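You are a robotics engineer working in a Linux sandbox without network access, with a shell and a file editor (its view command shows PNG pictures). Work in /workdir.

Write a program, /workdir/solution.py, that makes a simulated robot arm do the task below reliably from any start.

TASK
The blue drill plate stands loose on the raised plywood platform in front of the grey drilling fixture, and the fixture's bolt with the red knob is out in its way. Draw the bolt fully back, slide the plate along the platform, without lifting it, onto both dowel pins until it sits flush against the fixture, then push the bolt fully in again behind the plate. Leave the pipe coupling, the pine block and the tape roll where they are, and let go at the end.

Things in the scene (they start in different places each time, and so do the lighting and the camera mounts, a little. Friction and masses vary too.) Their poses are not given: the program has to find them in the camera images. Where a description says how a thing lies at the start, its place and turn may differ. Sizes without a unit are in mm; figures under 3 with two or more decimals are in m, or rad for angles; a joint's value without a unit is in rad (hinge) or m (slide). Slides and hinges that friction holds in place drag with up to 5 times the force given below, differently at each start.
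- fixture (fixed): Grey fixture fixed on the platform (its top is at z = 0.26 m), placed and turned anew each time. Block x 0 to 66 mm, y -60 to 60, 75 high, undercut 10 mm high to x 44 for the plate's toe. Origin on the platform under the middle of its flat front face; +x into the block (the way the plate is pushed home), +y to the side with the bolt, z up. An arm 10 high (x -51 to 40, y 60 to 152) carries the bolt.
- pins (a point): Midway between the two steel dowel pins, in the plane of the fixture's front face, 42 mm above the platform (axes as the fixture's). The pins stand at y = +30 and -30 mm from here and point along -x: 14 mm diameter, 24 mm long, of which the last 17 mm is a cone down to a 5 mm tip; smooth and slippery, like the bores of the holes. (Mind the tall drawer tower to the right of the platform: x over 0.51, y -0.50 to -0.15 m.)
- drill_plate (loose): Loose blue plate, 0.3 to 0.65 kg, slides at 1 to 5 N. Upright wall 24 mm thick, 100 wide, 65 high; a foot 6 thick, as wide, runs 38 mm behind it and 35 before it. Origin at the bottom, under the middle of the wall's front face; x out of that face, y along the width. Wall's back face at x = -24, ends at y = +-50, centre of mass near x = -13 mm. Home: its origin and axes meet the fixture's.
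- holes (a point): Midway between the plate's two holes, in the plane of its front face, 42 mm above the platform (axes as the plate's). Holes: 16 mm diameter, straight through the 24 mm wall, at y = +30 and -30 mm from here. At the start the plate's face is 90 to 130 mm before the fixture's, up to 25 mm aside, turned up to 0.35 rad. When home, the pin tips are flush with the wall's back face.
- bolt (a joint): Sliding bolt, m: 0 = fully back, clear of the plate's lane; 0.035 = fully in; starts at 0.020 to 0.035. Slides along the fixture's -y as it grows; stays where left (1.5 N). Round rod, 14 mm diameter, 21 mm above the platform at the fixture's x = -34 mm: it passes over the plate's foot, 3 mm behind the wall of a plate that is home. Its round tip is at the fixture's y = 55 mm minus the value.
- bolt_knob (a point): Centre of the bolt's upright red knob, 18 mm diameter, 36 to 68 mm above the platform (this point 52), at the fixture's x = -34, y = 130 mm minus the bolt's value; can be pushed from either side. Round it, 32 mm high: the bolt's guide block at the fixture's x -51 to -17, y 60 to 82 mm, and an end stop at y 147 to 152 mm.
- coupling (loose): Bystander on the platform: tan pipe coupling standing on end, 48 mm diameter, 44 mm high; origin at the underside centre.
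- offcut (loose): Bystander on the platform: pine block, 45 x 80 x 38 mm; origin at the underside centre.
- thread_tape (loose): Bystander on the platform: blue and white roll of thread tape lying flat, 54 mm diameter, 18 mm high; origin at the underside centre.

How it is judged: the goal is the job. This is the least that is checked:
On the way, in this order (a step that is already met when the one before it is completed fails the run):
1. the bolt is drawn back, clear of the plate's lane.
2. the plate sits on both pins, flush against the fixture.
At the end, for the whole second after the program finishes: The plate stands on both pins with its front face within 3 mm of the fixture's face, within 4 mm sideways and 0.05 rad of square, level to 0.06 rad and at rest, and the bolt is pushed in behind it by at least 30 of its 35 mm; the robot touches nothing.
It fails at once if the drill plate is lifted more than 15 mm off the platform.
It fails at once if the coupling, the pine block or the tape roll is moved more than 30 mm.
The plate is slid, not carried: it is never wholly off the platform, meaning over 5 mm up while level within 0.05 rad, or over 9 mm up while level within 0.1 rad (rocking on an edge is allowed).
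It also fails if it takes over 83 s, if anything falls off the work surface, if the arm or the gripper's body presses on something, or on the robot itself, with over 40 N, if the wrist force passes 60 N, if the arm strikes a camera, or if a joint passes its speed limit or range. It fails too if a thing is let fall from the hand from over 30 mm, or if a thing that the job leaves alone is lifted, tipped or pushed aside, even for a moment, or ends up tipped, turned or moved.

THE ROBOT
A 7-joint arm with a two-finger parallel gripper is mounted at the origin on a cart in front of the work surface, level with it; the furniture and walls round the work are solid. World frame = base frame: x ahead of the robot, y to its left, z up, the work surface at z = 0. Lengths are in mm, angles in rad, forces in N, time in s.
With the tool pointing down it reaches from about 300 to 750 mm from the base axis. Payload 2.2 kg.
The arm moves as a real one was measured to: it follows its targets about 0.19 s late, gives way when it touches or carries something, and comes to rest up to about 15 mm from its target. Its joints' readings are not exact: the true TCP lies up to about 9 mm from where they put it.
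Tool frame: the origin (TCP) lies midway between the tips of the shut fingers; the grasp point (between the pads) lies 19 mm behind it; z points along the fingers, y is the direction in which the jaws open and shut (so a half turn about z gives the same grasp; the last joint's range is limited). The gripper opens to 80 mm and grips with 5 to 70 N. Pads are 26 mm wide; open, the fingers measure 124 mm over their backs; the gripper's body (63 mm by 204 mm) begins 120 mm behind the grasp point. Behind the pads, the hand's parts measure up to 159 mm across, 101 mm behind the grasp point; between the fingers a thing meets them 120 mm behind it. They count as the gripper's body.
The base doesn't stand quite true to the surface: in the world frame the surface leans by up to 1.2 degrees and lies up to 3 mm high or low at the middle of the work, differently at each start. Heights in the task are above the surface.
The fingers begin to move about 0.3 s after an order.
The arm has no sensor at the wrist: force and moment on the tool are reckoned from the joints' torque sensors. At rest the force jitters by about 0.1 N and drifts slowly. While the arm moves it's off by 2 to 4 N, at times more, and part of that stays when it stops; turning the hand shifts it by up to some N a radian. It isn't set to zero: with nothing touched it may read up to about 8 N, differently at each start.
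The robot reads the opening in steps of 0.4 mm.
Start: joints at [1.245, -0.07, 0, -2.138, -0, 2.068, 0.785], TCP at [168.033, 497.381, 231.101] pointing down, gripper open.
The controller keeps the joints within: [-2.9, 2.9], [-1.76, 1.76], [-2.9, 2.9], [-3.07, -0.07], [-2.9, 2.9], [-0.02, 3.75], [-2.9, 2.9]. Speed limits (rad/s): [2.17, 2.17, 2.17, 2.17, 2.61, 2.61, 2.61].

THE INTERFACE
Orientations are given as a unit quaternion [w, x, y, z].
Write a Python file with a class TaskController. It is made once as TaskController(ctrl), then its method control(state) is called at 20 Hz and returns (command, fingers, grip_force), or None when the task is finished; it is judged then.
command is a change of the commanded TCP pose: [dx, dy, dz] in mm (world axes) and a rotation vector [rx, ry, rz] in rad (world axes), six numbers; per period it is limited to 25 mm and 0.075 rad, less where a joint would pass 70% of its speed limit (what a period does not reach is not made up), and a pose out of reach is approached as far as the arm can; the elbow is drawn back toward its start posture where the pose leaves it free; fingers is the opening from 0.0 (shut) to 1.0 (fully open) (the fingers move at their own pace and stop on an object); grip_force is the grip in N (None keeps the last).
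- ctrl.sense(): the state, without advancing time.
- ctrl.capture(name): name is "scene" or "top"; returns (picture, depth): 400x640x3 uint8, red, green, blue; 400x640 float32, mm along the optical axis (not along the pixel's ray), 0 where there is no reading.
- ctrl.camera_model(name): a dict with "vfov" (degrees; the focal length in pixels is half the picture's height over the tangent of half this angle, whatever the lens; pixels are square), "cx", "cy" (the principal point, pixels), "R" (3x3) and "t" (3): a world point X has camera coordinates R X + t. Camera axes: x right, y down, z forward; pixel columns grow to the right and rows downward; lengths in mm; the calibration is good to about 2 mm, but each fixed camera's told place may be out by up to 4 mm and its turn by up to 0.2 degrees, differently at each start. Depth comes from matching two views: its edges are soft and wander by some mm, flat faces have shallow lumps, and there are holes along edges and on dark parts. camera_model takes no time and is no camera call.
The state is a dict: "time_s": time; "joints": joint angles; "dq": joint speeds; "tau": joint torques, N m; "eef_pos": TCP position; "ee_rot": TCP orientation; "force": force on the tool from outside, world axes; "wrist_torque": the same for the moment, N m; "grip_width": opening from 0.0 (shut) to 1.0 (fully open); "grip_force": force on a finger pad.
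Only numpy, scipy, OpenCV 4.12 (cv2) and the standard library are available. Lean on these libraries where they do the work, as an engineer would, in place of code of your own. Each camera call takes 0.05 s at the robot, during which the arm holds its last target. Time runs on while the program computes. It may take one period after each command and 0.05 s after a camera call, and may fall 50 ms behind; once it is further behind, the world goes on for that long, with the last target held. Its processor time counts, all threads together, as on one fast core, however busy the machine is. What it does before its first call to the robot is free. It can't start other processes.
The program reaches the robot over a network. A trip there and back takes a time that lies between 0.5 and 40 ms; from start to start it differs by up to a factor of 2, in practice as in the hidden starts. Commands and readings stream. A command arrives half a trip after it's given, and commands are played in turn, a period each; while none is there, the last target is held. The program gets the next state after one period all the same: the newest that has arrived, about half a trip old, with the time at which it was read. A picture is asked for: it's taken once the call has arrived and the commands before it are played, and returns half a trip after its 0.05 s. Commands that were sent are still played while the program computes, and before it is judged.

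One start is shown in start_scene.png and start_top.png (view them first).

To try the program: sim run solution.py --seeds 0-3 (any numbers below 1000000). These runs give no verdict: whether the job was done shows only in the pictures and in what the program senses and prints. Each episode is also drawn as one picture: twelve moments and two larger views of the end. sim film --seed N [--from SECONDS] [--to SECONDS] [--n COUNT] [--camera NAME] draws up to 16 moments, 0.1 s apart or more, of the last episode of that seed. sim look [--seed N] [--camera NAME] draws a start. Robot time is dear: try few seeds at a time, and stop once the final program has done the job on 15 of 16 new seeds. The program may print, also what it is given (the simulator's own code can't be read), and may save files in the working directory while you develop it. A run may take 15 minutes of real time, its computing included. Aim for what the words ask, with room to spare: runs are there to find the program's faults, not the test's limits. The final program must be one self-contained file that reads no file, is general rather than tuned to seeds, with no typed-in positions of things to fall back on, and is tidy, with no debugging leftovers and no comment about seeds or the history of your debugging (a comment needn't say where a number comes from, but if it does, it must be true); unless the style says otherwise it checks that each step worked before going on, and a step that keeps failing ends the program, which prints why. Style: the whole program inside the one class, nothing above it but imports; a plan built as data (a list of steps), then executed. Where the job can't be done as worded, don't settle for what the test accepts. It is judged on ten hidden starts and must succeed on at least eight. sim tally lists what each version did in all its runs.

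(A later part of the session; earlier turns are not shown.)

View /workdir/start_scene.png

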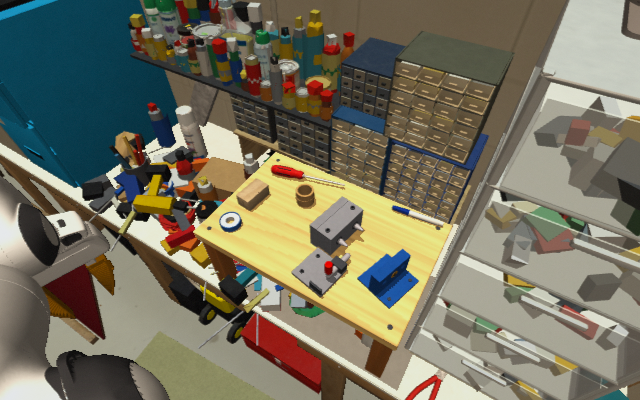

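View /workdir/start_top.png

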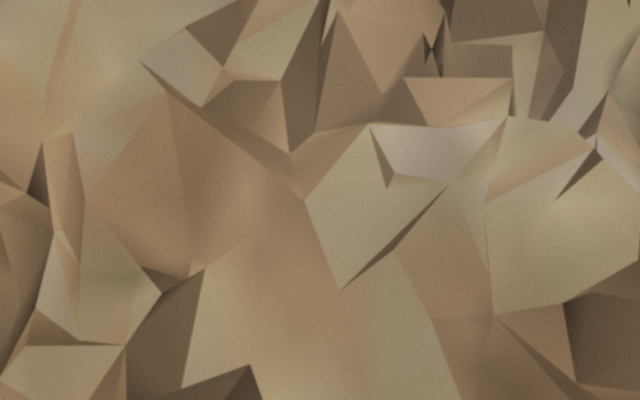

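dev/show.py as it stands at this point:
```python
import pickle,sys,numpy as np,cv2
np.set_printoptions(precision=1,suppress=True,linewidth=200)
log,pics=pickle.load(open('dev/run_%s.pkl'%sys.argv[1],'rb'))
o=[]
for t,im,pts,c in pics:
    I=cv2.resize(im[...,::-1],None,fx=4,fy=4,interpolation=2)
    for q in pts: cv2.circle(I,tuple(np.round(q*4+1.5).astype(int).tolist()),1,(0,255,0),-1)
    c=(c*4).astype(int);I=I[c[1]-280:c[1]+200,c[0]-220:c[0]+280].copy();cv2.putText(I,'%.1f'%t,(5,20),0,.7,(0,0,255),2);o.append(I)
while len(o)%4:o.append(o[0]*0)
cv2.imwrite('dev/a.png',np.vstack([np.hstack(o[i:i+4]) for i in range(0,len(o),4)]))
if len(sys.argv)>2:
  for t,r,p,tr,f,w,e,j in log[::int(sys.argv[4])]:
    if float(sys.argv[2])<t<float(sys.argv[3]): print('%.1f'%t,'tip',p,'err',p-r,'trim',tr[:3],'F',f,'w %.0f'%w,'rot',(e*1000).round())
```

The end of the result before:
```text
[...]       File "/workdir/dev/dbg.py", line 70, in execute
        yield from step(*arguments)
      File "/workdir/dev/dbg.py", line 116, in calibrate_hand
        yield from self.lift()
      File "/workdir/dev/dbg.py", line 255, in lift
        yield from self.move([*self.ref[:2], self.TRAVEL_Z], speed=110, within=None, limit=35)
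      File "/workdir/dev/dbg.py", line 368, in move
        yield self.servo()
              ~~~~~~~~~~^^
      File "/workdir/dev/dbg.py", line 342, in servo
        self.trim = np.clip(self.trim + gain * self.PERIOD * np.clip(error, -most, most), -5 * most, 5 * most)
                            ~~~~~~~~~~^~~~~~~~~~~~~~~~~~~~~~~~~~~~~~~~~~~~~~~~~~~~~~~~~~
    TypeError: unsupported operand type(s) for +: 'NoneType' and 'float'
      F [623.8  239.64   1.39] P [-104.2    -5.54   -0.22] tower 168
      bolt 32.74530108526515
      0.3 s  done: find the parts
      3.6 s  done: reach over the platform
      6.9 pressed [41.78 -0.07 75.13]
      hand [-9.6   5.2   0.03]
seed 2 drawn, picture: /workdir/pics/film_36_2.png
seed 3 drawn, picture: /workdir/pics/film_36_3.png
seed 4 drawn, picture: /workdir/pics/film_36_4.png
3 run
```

```bash
cd /workdir; sed -i "s/yield from super().press(\*a,\*\*k);print(\(.*\))$/r=yield from super().press(*a,**k);print(\1);return r/" dev/mk.py; python3 dev/mk.py; sim run dev/dbg.py --seeds 2,4,17
```

```text
seed 2: ran (58.85 s)
  peaks (forces smoothed over 0.04 s; joint_speed as a share of its limit): {'wrist_N': 18.41, 'joint_speed': 0.48}
  printed:
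      F [608.29  80.73   1.39] P [-105.53   11.47   -0.31] tower 8
      bolt 24.01155705186933
      0.3 s  done: find the parts
      3.9 s  done: reach over the platform
      6.7 pressed [42.88  0.36 79.9 ]
      hand [-4.8  10.8  -4.77]
      7.5 s  done: calibrate the hand
      16.4 pressed [-33.08 132.7   43.57]
     17.9 s  done: draw the bolt
     17.9 s  done: clear the tower
      23.4 plate True [-105.53   11.47   -0.31] -> [-103.76   10.91   -0.31]
      26.6 plate True [-105.73   -3.15    0.  ] -> [-107.02   -3.55    0.01]
      28.1 plate True [-106.01   -2.32    0.01] -> [-105.9    -2.38    0.02]
      32.2 plate True [-32.68   1.04  -0.  ] -> [-32.6    2.32  -0.  ]
      33.0 plate True [-34.26   0.59  -0.  ] -> [-33.93   0.34  -0.01]
      34.6 plate True [-33.93   0.34  -0.01] -> [-34.52   0.36  -0.  ]
     34.6 s  done: line up the plate
      45.2 pressed [-34.68  -0.75  22.11]
      46.8 plate True [0. 0. 0.] -> [ 0.55 -0.75 -0.  ]
     46.8 s  done: seat the plate
      54.0 pressed [-35.54  96.55  44.24]
     55.5 s  done: push the bolt in
      bolt 34.71665256470252
      57.4 plate True [ 0.55 -0.75 -0.  ] -> [ 0.52  0.2  -0.  ]
     57.4 s  done: withdraw and inspect
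    id 203823
seed 4: ran (52.3 s)
  peaks (forces smoothed over 0.04 s; joint_speed as a share of its limit): {'wrist_N': 17.88, 'joint_speed': 0.58}
  printed:
      F [623.8  239.64   1.39] P [-104.2    -5.54   -0.22] tower 168
      bolt 32.74530108526515
      0.3 s  done: find the parts
      3.6 s  done: reach over the platform
      6.9 pressed [41.78 -0.07 75.13]
      hand [-9.6   5.2   0.03]
      7.6 s  done: calibrate the hand
      15.1 pressed [-33.87 132.58  45.61]
     16.5 s  done: draw the bolt
     16.5 s  done: clear the tower
      22.6 plate True [-104.2    -5.54   -0.22] -> [-103.06   -5.54   -0.2 ]
      23.8 plate True [-102.52   -0.28   -0.01] -> [-102.92   -0.99   -0.03]
      24.3 plate True [-103.34   -0.21   -0.01] -> [-103.13   -0.04   -0.01]
      28.3 plate True [-33.98  -1.68   0.  ] -> [-34.77  -0.86   0.02]
      29.8 plate True [-34.77  -0.86   0.02] -> [-34.73  -0.97   0.02]
     29.8 s  done: line up the plate
      38.5 pressed [-35.87  -2.01  21.6 ]
      40.0 plate True [0. 0. 0.] -> [ 0.34 -0.67  0.  ]
     40.0 s  done: seat the plate
      47.5 pressed [-35.61  96.03  45.69]
     49.0 s  done: push the bolt in
      bolt 34.496160681897024
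      50.8 plate True [ 0.34 -0.67  0.  ] -> [ 0.65 -0.94 -0.  ]
     50.8 s  done: withdraw and inspect
    id 194570
seed 17: ran (60.72 s)
  peaks (forces smoothed over 0.04 s; joint_speed as a share of its limit): {'wrist_N': 20.83, 'joint_speed': 0.49}
  printed:
      F [576.64  77.7    1.52] P [-121.63   -4.86    0.08] tower -13
      bolt 31.44382825539521
      0.4 s  done: find the parts
      3.9 s  done: reach over the platform
      6.6 pressed [43.12  0.6  78.08]
      hand [-2.   9.6 -2.9]
      7.3 s  done: calibrate the hand
      15.8 pressed [-33.11 131.97  43.04]
     17.3 s  done: draw the bolt
      25.4 plate True [-98.67  -3.11   0.08] -> [-99.92  -2.95   0.12]
     25.4 s  done: clear the tower
      29.8 plate True [-99.92  -2.95   0.12] -> [-99.88  -3.02   0.12]
      31.2 plate True [-100.25   -2.2    -0.  ] -> [-99.94  -2.07   0.01]
      35.1 plate True [-32.44   2.12  -0.  ] -> [-32.2   3.   -0. ]
      36.3 plate True [-33.88   0.33  -0.  ] -> [-33.95  -0.08  -0.01]
      37.9 plate True [-33.95  -0.08  -0.01] -> [-34.3    0.17  -0.  ]
     37.9 s  done: line up the plate
      46.9 pressed [-34.48   0.17  22.03]
      48.4 plate True [0. 0. 0.] -> [ 0.47  0.08 -0.01]
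     48.4 s  done: seat the plate
      55.9 pressed [-34.83  95.8   43.93]
     57.4 s  done: push the bolt in
      bolt 35.47626548829518
      59.2 plate True [ 0.47  0.08 -0.01] -> [ 0.53  0.95 -0.01]
     59.2 s  done: withdraw and inspect
    id 193676
seed 2 drawn, picture: /workdir/pics/film_39_2.png
seed 4 drawn, picture: /workdir/pics/film_39_4.png
seed 17 drawn, picture: /workdir/pics/film_39_17.png
3 run
```

```bash
cd /workdir; python3 dev/show.py 203823 7 46 8; python3 dev/show.py 193676 19 26 5
```

View /workdir/dev/a.png

View /workdir/pics/film_39_17.png

```text
7.2 tip [52.8  7.5 76.5] err [  0.2   0.5 -12.1] trim [-1.1  2.4  3.6] F [-0.8  1.9 -4.3] w 0 rot [ 4. -9.  1.]
7.6 tip [54.1  9.4 96.1] err [ 6.8 -3.8 -1.9] trim [0.  1.7 3.8] F [-1.  -0.6 -4.6] w 0 rot [5. 3. 5.]
8.0 tip [44.4 13.8 96.7] err [ 32.4 -39.6  -1.3] trim [-0.3  1.   3.3] F [-0.3 -2.  -5. ] w 18 rot [ 6. 13. -5.]
8.4 tip [  4.   62.  101.6] err [ 29.7 -34.6   3.6] trim [-0.8  0.6  3.2] F [-0.3 -0.8 -4.9] w 46 rot [ 15.  38. -10.]
8.8 tip [-26.8 102.5 102. ] err [ 7.2 -3.5  4. ] trim [-1.  -0.3  1.8] F [-2.2 -2.3 -3.8] w 46 rot [18. 35. -8.]
9.2 tip [-30.  106.2  97.2] err [ 4.   0.2 -0.8] trim [ 0.4 -3.4  0.4] F [-1.8  0.4 -4.8] w 46 rot [10. 17. -1.]
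9.6 tip [-33.  105.2  96.6] err [ 1.  -0.7 -1.4] trim [-0.7 -5.6  2.2] F [-0.8  0.7 -4.2] w 46 rot [-0.  1.  1.]
10.0 tip [-34.7 106.4  98.4] err [-0.7  0.4  7.6] trim [-0.6 -5.5  2.3] F [-1.   0.  -5.6] w 46 rot [-1. -4. -1.]
10.4 tip [-34.9 106.1  83.5] err [-0.9  0.1 22.4] trim [-0.4 -5.2  1.6] F [-1.1  0.2 -3.3] w 46 rot [-3. -5. -0.]
10.8 tip [-35.6 108.   53.2] err [-1.6  2.   9.2] trim [ 0.1 -4.8  1.5] F [-1.2 -0.5 -3.2] w 46 rot [-4. -4.  0.]
11.2 tip [-36.2 108.9  45.1] err [-2.2  2.9  1.1] trim [ 2.9 -3.5  2.1] F [-1.3 -0.6 -3.7] w 46 rot [-6. -3.  1.]
11.6 tip [-36.3 108.5  44.8] err [-2.3  2.5  0.8] trim [ 5.8 -1.8  1.3] F [-1.1  0.1 -4. ] w 46 rot [-6. -4.  1.]
12.0 tip [-36.2 107.1  42.7] err [-2.2  1.2 -1.3] trim [8.  0.  1.8] F [-1.3 -1.1 -3.2] w 46 rot [-8. -2.  1.]
12.4 tip [-35.5 104.3  43.6] err [-1.5 -1.7 -0.4] trim [7.8 1.8 2.7] F [-1.2 -0.5 -4.4] w 46 rot [-8. -4.  1.]
12.8 tip [-34.2 104.1  43.9] err [-0.2 -1.9 -0.1] trim [6.3 2.9 2.9] F [-2.1  0.4 -4.8] w 46 rot [-3. -4.  0.]
13.2 tip [-33.6 104.3  43.9] err [ 0.4 -1.7 -0.1] trim [6.3 2.9 2.9] F [-2.2  0.5 -4.6] w 43 rot [ 1. -4. -0.]
13.6 tip [-33.5 104.1  43.8] err [ 0.5 -5.6 -0.2] trim [6.3 2.9 2.9] F [-2.8  2.5 -3.9] w 15 rot [ 1. -3.  0.]
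14.0 tip [-33.4 104.1  43.8] err [  0.6 -15.6  -0.2] trim [6.3 2.9 2.9] F [-3.5  0.9 -4.7] w 15 rot [ 1. -3.  0.]
14.4 tip [-33.4 105.2  43.7] err [  0.6 -24.5  -0.3] trim [6.3 2.9 2.9] F [-2.9 -2.4 -4. ] w 15 rot [ 0. -3.  1.]
14.8 tip [-33.4 114.   43.7] err [  0.6 -25.8  -0.3] trim [6.3 2.9 2.9] F [-2.4 -1.6 -6.1] w 15 rot [-0. -2.  6.]
15.2 tip [-33.3 123.7  43.7] err [  0.7 -26.1  -0.3] trim [6.3 2.9 2.9] F [-2.  -1.9 -5.2] w 15 rot [-1. -1. 11.]
15.6 tip [-33.3 132.5  43.6] err [  0.7 -27.2  -0.4] trim [6.3 2.9 2.9] F [-0.5 -7.6 -7.1] w 15 rot [ 0. -3.  8.]
16.0 tip [-33.2 132.6  43.6] err [  0.8 -37.1  -0.4] trim [6.3 2.9 2.9] F [ -0.4 -11.   -6.8] w 15 rot [ 1. -9.  2.]
16.4 tip [-33.1 132.7  43.6] err [-0. -0. -0.] trim [6.3 2.9 2.9] F [ -0.7 -16.3  -9.3] w 15 rot [  2. -20.  -1.]
16.8 tip [-33.2 131.6  43.7] err [-0.1 -1.1  0.1] trim [6.3 2.9 2.9] F [-3.9  1.6 -4.3] w 15 rot [-0.  0. -0.]
17.2 tip [-32.3 128.   42.5] err [ 0.7 -4.7 -7.1] trim [4.8 2.9 3.2] F [-1.2  0.7 -5.6] w 36 rot [-1.  6.  0.]
17.6 tip [-31.5 126.1  57.7] err [  1.6  -6.7 -34.4] trim [3.4 2.9 4. ] F [-1.4 -0.7 -4.9] w 36 rot [-1.  5.  1.]
18.0 tip [-30.6 125.5  96.8] err [ 3.8 -5.3 -1.2] trim [0.5 2.4 4. ] F [-0.5 -0.9 -4.9] w 36 rot [ 0. -2. 33.]
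18.4 tip [-35.8 124.6  97.8] err [ 9.1  8.4 -0.2] trim [-2.2  1.6  3.4] F [-1.   0.8 -5.2] w 52 rot [  0.  -1. 200.]
18.8 tip [-52.6 113.4  97.9] err [10.5 22.7 -0.1] trim [-1.9  1.7  3.4] F [-0.1  1.3 -4.5] w 54 rot [ -1.  -2. 308.]
19.2 tip [-72.2  85.2  97.3] err [12.1 24.3 -0.7] trim [-1.4  1.9  3.5] F [-1.8  1.5 -4.3] w 54 rot [ -3.  -3. 344.]
19.6 tip [-91.8  55.   96.9] err [11.4 20.5 -1.1] trim [-1.1  2.   3.6] F [-1.9  1.3 -3.7] w 54 rot [ -5.  -4. 297.]
20.0 tip [-107.4   31.1   96.8] err [ 7.4 12.9 -1.2] trim [-0.6  2.   3.8] F [-1.9  2.5 -5.6] w 54 rot [ -5.  -1. 177.]
20.4 tip [-115.9   17.8   97. ] err [ 1.   2.7 -1. ] trim [0.2 2.1 4.5] F [-1.9  2.3 -5.3] w 54 rot [-6.  2. 30.]
20.8 tip [-116.6   15.6   98.2] err [0.3 0.4 4.8] trim [0.6 2.  4.9] F [-2.3  2.7 -5.4] w 54 rot [-3.  1.  8.]
21.2 tip [-117.2   16.7   90.6] err [-0.3  1.5 25.8] trim [0.7 2.  3.7] F [-3.1  3.4 -3.2] w 54 rot [ 2. 15.  3.]
21.6 tip [-117.8   17.    57.7] err [-0.9  1.9 16.5] trim [1.4 2.1 2.6] F [-2.7  2.1 -3.5] w 54 rot [ 3. 24.  2.]
22.0 tip [-118.1   15.9   40.6] err [-1.2  0.8  0.6] trim [2.7 2.7 2.9] F [-3.6  1.4 -4.6] w 54 rot [ 3. 18.  0.]
22.4 tip [-117.8   12.1   39.5] err [-0.8 -3.1 -0.5] trim [1.2 3.9 3.3] F [-3.1  2.1 -4.3] w 54 rot [ 1.  4. -0.]
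22.8 tip [-116.6   14.4   40.1] err [ 0.3 -0.7  0.1] trim [-0.5  4.5  3.7] F [-2.7  2.  -4.1] w 54 rot [ 1. -1. -0.]
23.2 tip [-116.2   15.9   40.4] err [0.8 0.7 0.4] trim [-0.5  4.5  3.7] F [-2.6  2.3 -3.5] w 46 rot [ 1. -1. -0.]
23.7 tip [-116.3   16.1   40.3] err [ 0.8  2.1 -0. ] trim [-0.1  4.2  0.7] F [-4.   2.7 -2.5] w 22 rot [  2.  -1. -26.]
24.1 tip [-115.9   16.1   40.3] err [ 2.3  9.1 -0. ] trim [1.3 3.3 0.7] F [-2.5  3.6 -0.8] w 22 rot [   2.   -1. -136.]
24.5 tip [-116.2   15.5   40.4] err [ 3.  14.2  0.1] trim [4.7 1.1 0.7] F [-1.7  4.7 -3.7] w 22 rot [  2.  -1. -90.]
24.9 tip [-118.3    7.4   40.4] err [0.8 6.4 0.1] trim [10.  -1.6  0.7] F [-2.2  4.4 -1.3] w 22 rot [ 1. -6. -7.]
25.3 tip [-119.4   -0.5   40.4] err [-0.2 -1.5  0.1] trim [11.6 -2.   0.7] F [-1.9  5.4 -3.9] w 22 rot [  0. -10.  -2.]
25.7 tip [-119.5   -2.4   40.4] err [-0.3 -3.4  0.1] trim [ 8.6 -1.2  0.7] F [-3.1  5.6 -1.9] w 22 rot [ 0. -7. -1.]
26.1 tip [-119.5   -2.3   40.3] err [-0.3 -3.3  0.1] trim [ 5.5 -0.3  0.7] F [-3.4  3.8 -2.2] w 22 rot [ 0. -6. -1.]
26.5 tip [-119.4   -2.2   40.3] err [-0.2 -3.2  0.1] trim [2.4 0.5 0.7] F [-4.1  3.  -2.8] w 22 rot [ 0. -6.  1.]
27.0 tip [-119.3   -2.1   40.3] err [-1.4 -3.5  0. ] trim [-0.5  1.2  0.7] F [-5.5  2.3 -2.6] w 22 rot [ 0. -5.  7.]
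27.4 tip [-119.1   -1.9   40.3] err [-1.3 -3.4 -0. ] trim [-3.5  2.8  0.7] F [-5.7  2.  -2.6] w 22 rot [ 1. -5.  8.]
27.8 tip [-118.6   -1.3   40.3] err [-0.8 -2.8 -0. ] trim [-6.2  4.2  0.7] F [-5.3  0.5 -1.7] w 22 rot [ 1. -3.  9.]
28.2 tip [-118.3   -0.9   40.2] err [-0.9 -2.4 -0.1] trim [-8.5  5.2  0.7] F [-5.  -0.2 -1.5] w 22 rot [ 1. -2.  9.]
28.6 tip [-116.4    0.4   40.2] err [-8.8 -1.1 -0.1] trim [-10.1   6.2   0.7] F [-5.7 -1.2 -1.3] w 22 rot [2. 1. 2.]
29.0 tip [-104.3    3.3   40.2] err [-16.1   1.7  -0.1] trim [-9.7  7.2  0.7] F [-6.5  1.7 -2.1] w 22 rot [ 3.  6. -4.]
29.4 tip [-81.9   6.1  40.1] err [-15.2   4.5  -0.2] trim [-8.3  7.6  0.7] F [-6.5  2.  -0.2] w 22 rot [ 3.  6. -2.]
29.8 tip [-60.5   9.5  40.1] err [-9.2  7.9 -0.2] trim [-5.7  6.8  0.7] F [-6.   2.2 -3.6] w 22 rot [ 3.  6. -0.]
30.2 tip [-51.8   8.9  40.1] err [-4.4  7.3 -0.2] trim [-1.   5.8  0.7] F [-5.9  2.8 -3.1] w 22 rot [-0.  7.  0.]
30.6 tip [-48.7   5.5  40.1] err [-1.3  3.8 -0.2] trim [4.2 7.2 0.7] F [-5.6  3.5 -3.4] w 22 rot [ 0.  5. -0.]
31.0 tip [-45.    2.8  40.1] err [ 2.5  1.2 -0.2] trim [5.9 5.5 0.7] F [-5.3  3.7 -2.8] w 22 rot [ 0.  3. -0.]
31.4 tip [-44.9   2.7  40.1] err [ 2.5  1.1 -0.2] trim [6.5 2.9 0.7] F [-5.   3.5 -2.8] w 22 rot [ 0.  3. -0.]
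31.8 tip [-45.    2.7  40.1] err [ 2.4  1.1 -0.2] trim [7.1 0.4 0.7] F [-3.7  3.7 -2.9] w 22 rot [ 0.  3. -0.]
32.3 tip [-45.2   2.7  40.1] err [ 2.3  1.5 -0.2] trim [ 7.7 -2.   0.7] F [-2.3  3.7 -3.1] w 22 rot [ 0.  3. -1.]
32.7 tip [-45.9   1.9  40.2] err [ 1.7  1.5 -0.1] trim [ 8.6 -4.2  0.7] F [-1.  4. -3.] w 22 rot [ 0.  3. -3.]
33.2 tip [-47.1   0.7  40.2] err [-0.3 -0.3  0. ] trim [ 4.4 -2.4  0.3] F [-1.5  3.9 -3.3] w 22 rot [ 0.  2. -5.]
33.6 tip [-46.9   0.7  40.1] err [-0.2 -0.3 -0. ] trim [ 4.4 -2.4  0.3] F [-2.6  2.5 -3.5] w 25 rot [ 0.  2. -5.]
34.0 tip [-47.9   0.5  39.8] err [ -1.1  -0.4 -20.3] trim [ 4.3 -1.8  0.6] F [-3.3  2.  -4.1] w 36 rot [-0.  3. -6.]
34.4 tip [-45.9  -5.2  68. ] err [  0.9  -6.2 -29.4] trim [ 3.7 -1.8  1.6] F [-1.9  1.2 -6.4] w 36 rot [  0. -14.  -4.]
34.9 tip [-46.1  -4.4  95.3] err [ 2.4 -5.4 -2.7] trim [-0.2 -1.6  1.8] F [-3.7  1.5 -6.1] w 36 rot [ -3. -14. -77.]
35.3 tip [-50.2  -2.1  94.4] err [ 5.3 -2.8 -3.6] trim [-1.9 -1.6  2.9] F [-2.   1.2 -4.9] w 48 rot [ -19.    1. -233.]
35.7 tip [-60.5  -3.9  94.6] err [ 5.  -4.3 -3.4] trim [-2.6 -1.3  3.6] F [-0.6  0.9 -5.2] w 48 rot [ -32.   10. -316.]
36.1 tip [-71.4  -5.5  96.5] err [ 3.5 -5.7 -1.5] trim [-3.4 -0.7  4. ] F [-1.   1.7 -5.2] w 48 rot [ -25.   18. -291.]
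36.5 tip [-79.5  -6.1  97.9] err [ 1.2 -6.1 -0.1] trim [-5.   0.3  4.2] F [-0.2  0.1 -4.5] w 48 rot [ -16.   14. -164.]
36.9 tip [-82.3  -3.7  98. ] err [-0.8 -3.7  0. ] trim [-8.3  2.3  4.2] F [-1.2 -0.8 -4.8] w 48 rot [ -6.   5. -15.]
37.3 tip [-81.1   1.4  98.4] err [0.4 1.4 0.4] trim [-9.1  2.6  3.9] F [ 0.4 -0.7 -4.3] w 48 rot [-1.  7. -5.]
37.7 tip [-80.9   3.4  98.3] err [0.6 3.4 0.3] trim [-6.4  1.6  3.5] F [-1.1 -1.2 -3.6] w 48 rot [ 1.  8. -2.]
38.1 tip [-81.6   3.4  98.3] err [-0.1  3.4  0.3] trim [-3.3  0.8  3.2] F [-1.3 -1.3 -4. ] w 48 rot [1. 8. 1.]
38.5 tip [-81.7   2.6  98.5] err [-0.2  2.6  0.5] trim [-0.2  0.5  2.9] F [-2.  -0.6 -4.6] w 48 rot [1. 5. 1.]
38.9 tip [-81.6   0.5  98.2] err [-0.1  0.5 11.3] trim [1.  0.4 2.1] F [-0.3  0.3 -3.9] w 48 rot [ 0. -1.  0.]
39.3 tip [-82.1  -0.8  78.6] err [-0.6 -0.8 22.9] trim [0.9 0.5 1.4] F [-3.2  0.6 -4.7] w 48 rot [ 0. -3. -1.]
39.7 tip [-83.3   0.3  45.4] err [-1.8  0.3 17.6] trim [0.9 0.8 1.5] F [-1.1 -0.4 -3.5] w 48 rot [ 1. -1. -1.]
40.1 tip [-84.3   2.3  24.7] err [-2.8  2.3  2.7] trim [2.2 2.1 1.9] F [-1.  -0.7 -4.9] w 48 rot [ 1. -1. -1.]
40.5 tip [-83.8   2.2  23.5] err [-2.2  2.2  1.5] trim [4.8 4.2 1.4] F [-2.  -0.2 -4.7] w 48 rot [ 1. -1. -1.]
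40.9 tip [-81.5   1.8  22.1] err [-1.1  1.8  0.1] trim [6.8 4.7 0.6] F [-0.5  1.1 -4.7] w 48 rot [ 1. -1.  3.]
41.3 tip [-78.1   1.6  20.5] err [-6.5  1.6 -1.5] trim [8.1 4.5 1.4] F [-1.5 -0.7 -5.5] w 48 rot [ 1. -1.  8.]
41.7 tip [-71.    0.6  21. ] err [-8.1  0.6 -1. ] trim [8.9 4.3 2.3] F [-3.6  0.5 -4.9] w 48 rot [ 2. -2. 12.]
42.1 tip [-63.6  -0.6  21.1] err [-9.6 -0.6 -0.9] trim [8.9 4.3 3. ] F [-3.4  0.  -4.8] w 48 rot [ 2. -2.  3.]
42.5 tip [-53.7  -1.   21.1] err [-8.5 -1.  -0.9] trim [8.2 4.5 3.7] F [-3.1 -1.2 -4.9] w 48 rot [ 3. -2. -1.]
42.9 tip [-44.1  -0.9  21.5] err [-7.7 -0.9 -0.5] trim [7.5 4.6 4.3] F [-4.8  0.5 -5.2] w 48 rot [ 4. -2. -2.]
43.3 tip [-36.3  -0.8  21.7] err [-8.7 -0.8 -0.3] trim [6.9 4.7 4.5] F [-6.7  1.2 -6.1] w 48 rot [ 4. -3. -4.]
43.7 tip [-35.8  -0.7  21.9] err [-17.   -0.7  -0.1] trim [6.3 4.8 4.7] F [-8.4  1.2 -4.7] w 48 rot [-5. -2. -8.]
44.1 tip [-35.5  -0.8  22. ] err [-25.5  -0.8   0. ] trim [5.7 4.9 4.7] F [-12.1   0.7  -4.9] w 48 rot [-14.  -2.  -7.]
44.5 tip [-35.2  -0.8  22.1] err [-34.   -0.8   0.1] trim [5.2 5.  4.6] F [-15.4   1.8  -4.2] w 48 rot [-15.   2.  -6.]
44.9 tip [-34.9  -0.8  22.1] err [-42.5  -0.8   0.1] trim [4.6 5.1 4.6] F [-17.7   2.5  -3.8] w 48 rot [-15.   3.  -5.]
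45.3 tip [-34.7  -0.7  22.1] err [1. 0. 0.] trim [6.6 4.8 0.6] F [-20.    2.5  -3.6] w 48 rot [-15.   3.  -5.]
45.7 tip [-37.5  -1.8  22.2] err [10.3 -1.   0.1] trim [6.3 4.8 0.6] F [-2.6  0.2 -5.8] w 48 rot [1. 1. 2.]
19.2 tip [-121.5    4.7  105.2] err [11.9 10.2 -2.8] trim [1.2 0.  4.3] F [ 0.8 -6.4 -0.7] w 56 rot [ 36.  29. 107.]
19.4 tip [-127.2   -4.9  105.8] err [ 6.4  0.9 -2.2] trim [ 0.7 -2.   5.2] F [ 0.5 -5.7 -2. ] w 56 rot [18.  6. 19.]
19.7 tip [-129.4   -6.3  107.2] err [ 4.2 -0.5 -0.8] trim [-0.2 -4.5  6. ] F [-0.1 -5.6 -1.8] w 56 rot [11.  3.  5.]
19.9 tip [-132.2   -6.4  108.1] err [ 1.4 -0.6  0.1] trim [-0.7 -6.   6.1] F [-0.2 -6.1 -2.7] w 56 rot [5. 2. 3.]
20.2 tip [-134.5   -6.4  108.4] err [-0.9 -0.6  0.7] trim [-1.1 -5.9  5.9] F [-0.2 -4.7 -2.1] w 56 rot [1. 2. 1.]
20.4 tip [-135.2   -6.4  108.5] err [-1.6 -0.6  9.7] trim [-1.4 -5.1  5.6] F [ 0.5 -5.5 -2.2] w 56 rot [ 1.  2. -0.]
20.7 tip [-134.7   -4.5  104.8] err [-1.1  1.2 24.5] trim [-1.4 -4.8  4.6] F [ 0.8 -6.4 -0.8] w 56 rot [ 0.  8. -5.]
20.9 tip [-134.3   -1.4   87.3] err [-0.7  4.4 27.8] trim [-0.9 -4.7  3.7] F [ 0.6 -6.9 -1.1] w 56 rot [-1. 20. -9.]
21.2 tip [-134.6   -2.1   64.3] err [-1.   3.6 20.1] trim [-0.3 -4.6  3.1] F [-0.4 -6.4  0.2] w 56 rot [-2. 21. -9.]
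21.4 tip [-134.6   -2.2   47.2] err [-1.   3.6  7.2] trim [ 0.9 -4.3  2.9] F [-0.9 -7.7 -2.8] w 56 rot [-2. 19. -8.]
21.7 tip [-134.3   -3.2   41. ] err [-0.7  2.6  1. ] trim [ 2.7 -3.9  3.1] F [-0.1 -5.5 -1. ] w 56 rot [-2. 14. -6.]
21.9 tip [-133.8   -6.    40.9] err [-0.2 -0.2  0.9] trim [ 3.2 -3.7  2.9] F [-1.1 -6.2 -2. ] w 56 rot [-1.  5. -3.]
22.2 tip [-133.5   -7.4   40.3] err [-1.8 -1.8  0.3] trim [ 2.5 -3.7  2.7] F [ 0.1 -5.  -1.6] w 56 rot [-0.  0. -1.]
22.4 tip [-132.2   -7.4   39.3] err [-7.3 -2.3 -0.7] trim [ 1.6 -3.4  2.8] F [-1.  -5.5 -0.9] w 56 rot [-0.  0.  1.]
22.7 tip [-126.    -7.5   38.8] err [-10.6  -3.1  -1.2] trim [ 0.8 -3.   3.3] F [-0.3 -6.4 -1.9] w 56 rot [ 0. -2.  2.]
22.9 tip [-119.1   -7.7   38.4] err [-12.5  -4.   -1.6] trim [-0.2 -2.4  3.8] F [-3.6 -6.  -2.3] w 56 rot [-2. -5.  1.]
23.2 tip [-110.7   -8.    38.5] err [-9.2 -4.7 -1.5] trim [-1.8 -1.1  4.4] F [-2.9 -7.2 -2.3] w 56 rot [-2. -9.  2.]
23.4 tip [-103.8   -8.    38.6] err [-2.7 -4.7 -1.4] trim [-4.2  0.1  5.2] F [-1.9 -6.7 -1.2] w 56 rot [ -2. -13.   4.]
23.7 tip [-102.    -7.6   38.8] err [-0.9 -4.3 -1.2] trim [-6.9  0.5  6. ] F [-2.6 -8.5 -1.7] w 56 rot [ -2. -12.   5.]
23.9 tip [-101.8   -5.9   39.7] err [-0.7 -2.6 -0.3] trim [-8.9  1.   6.5] F [-2.1 -7.3 -1.4] w 56 rot [-3. -9.  5.]
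24.2 tip [-101.6   -3.5   40.6] err [-0.5 -0.2  0.6] trim [-9.5  1.4  6.3] F [-1.7 -8.1 -1.2] w 56 rot [-4. -4.  3.]
24.4 tip [-101.4   -2.6   40.7] err [5.3 1.2 0.7] trim [-9.3  1.6  5.9] F [-2.1 -8.2 -0.6] w 56 rot [-5. -2.  3.]
24.7 tip [-103.4   -1.6   40.5] err [ 7.3  2.5 -0.2] trim [-8.6  0.6  5.6] F [ 0.1 -7.8 -0.3] w 56 rot [-5.  1. -1.]
24.9 tip [-108.4   -1.3   40.6] err [  2.3   2.7 -19.4] trim [-7.8 -0.4  5.6] F [ 0.2 -7.3 -1.3] w 56 rot [ -6.   1. -10.]
25.2 tip [-110.7   -0.1   53.3] err [ -0.1   4.  -35.1] trim [-7.4 -0.5  6.1] F [ 0.6 -6.6 -3.7] w 56 rot [ -9.   1. -18.]
25.4 tip [-113.4   -0.1   85. ] err [ -2.7   3.9 -13. ] trim [-6.8 -0.2  6.4] F [ 0.6 -7.7 -1.4] w 56 rot [-18.  -5. -20.]
25.8 tip [-112.6   -0.6  100.1] err [-1.3  3.6  2.1] trim [-5.5  1.   4.2] F [-0.3 -5.8 -3.2] w 56 rot [-156.  -15.  -36.]
```

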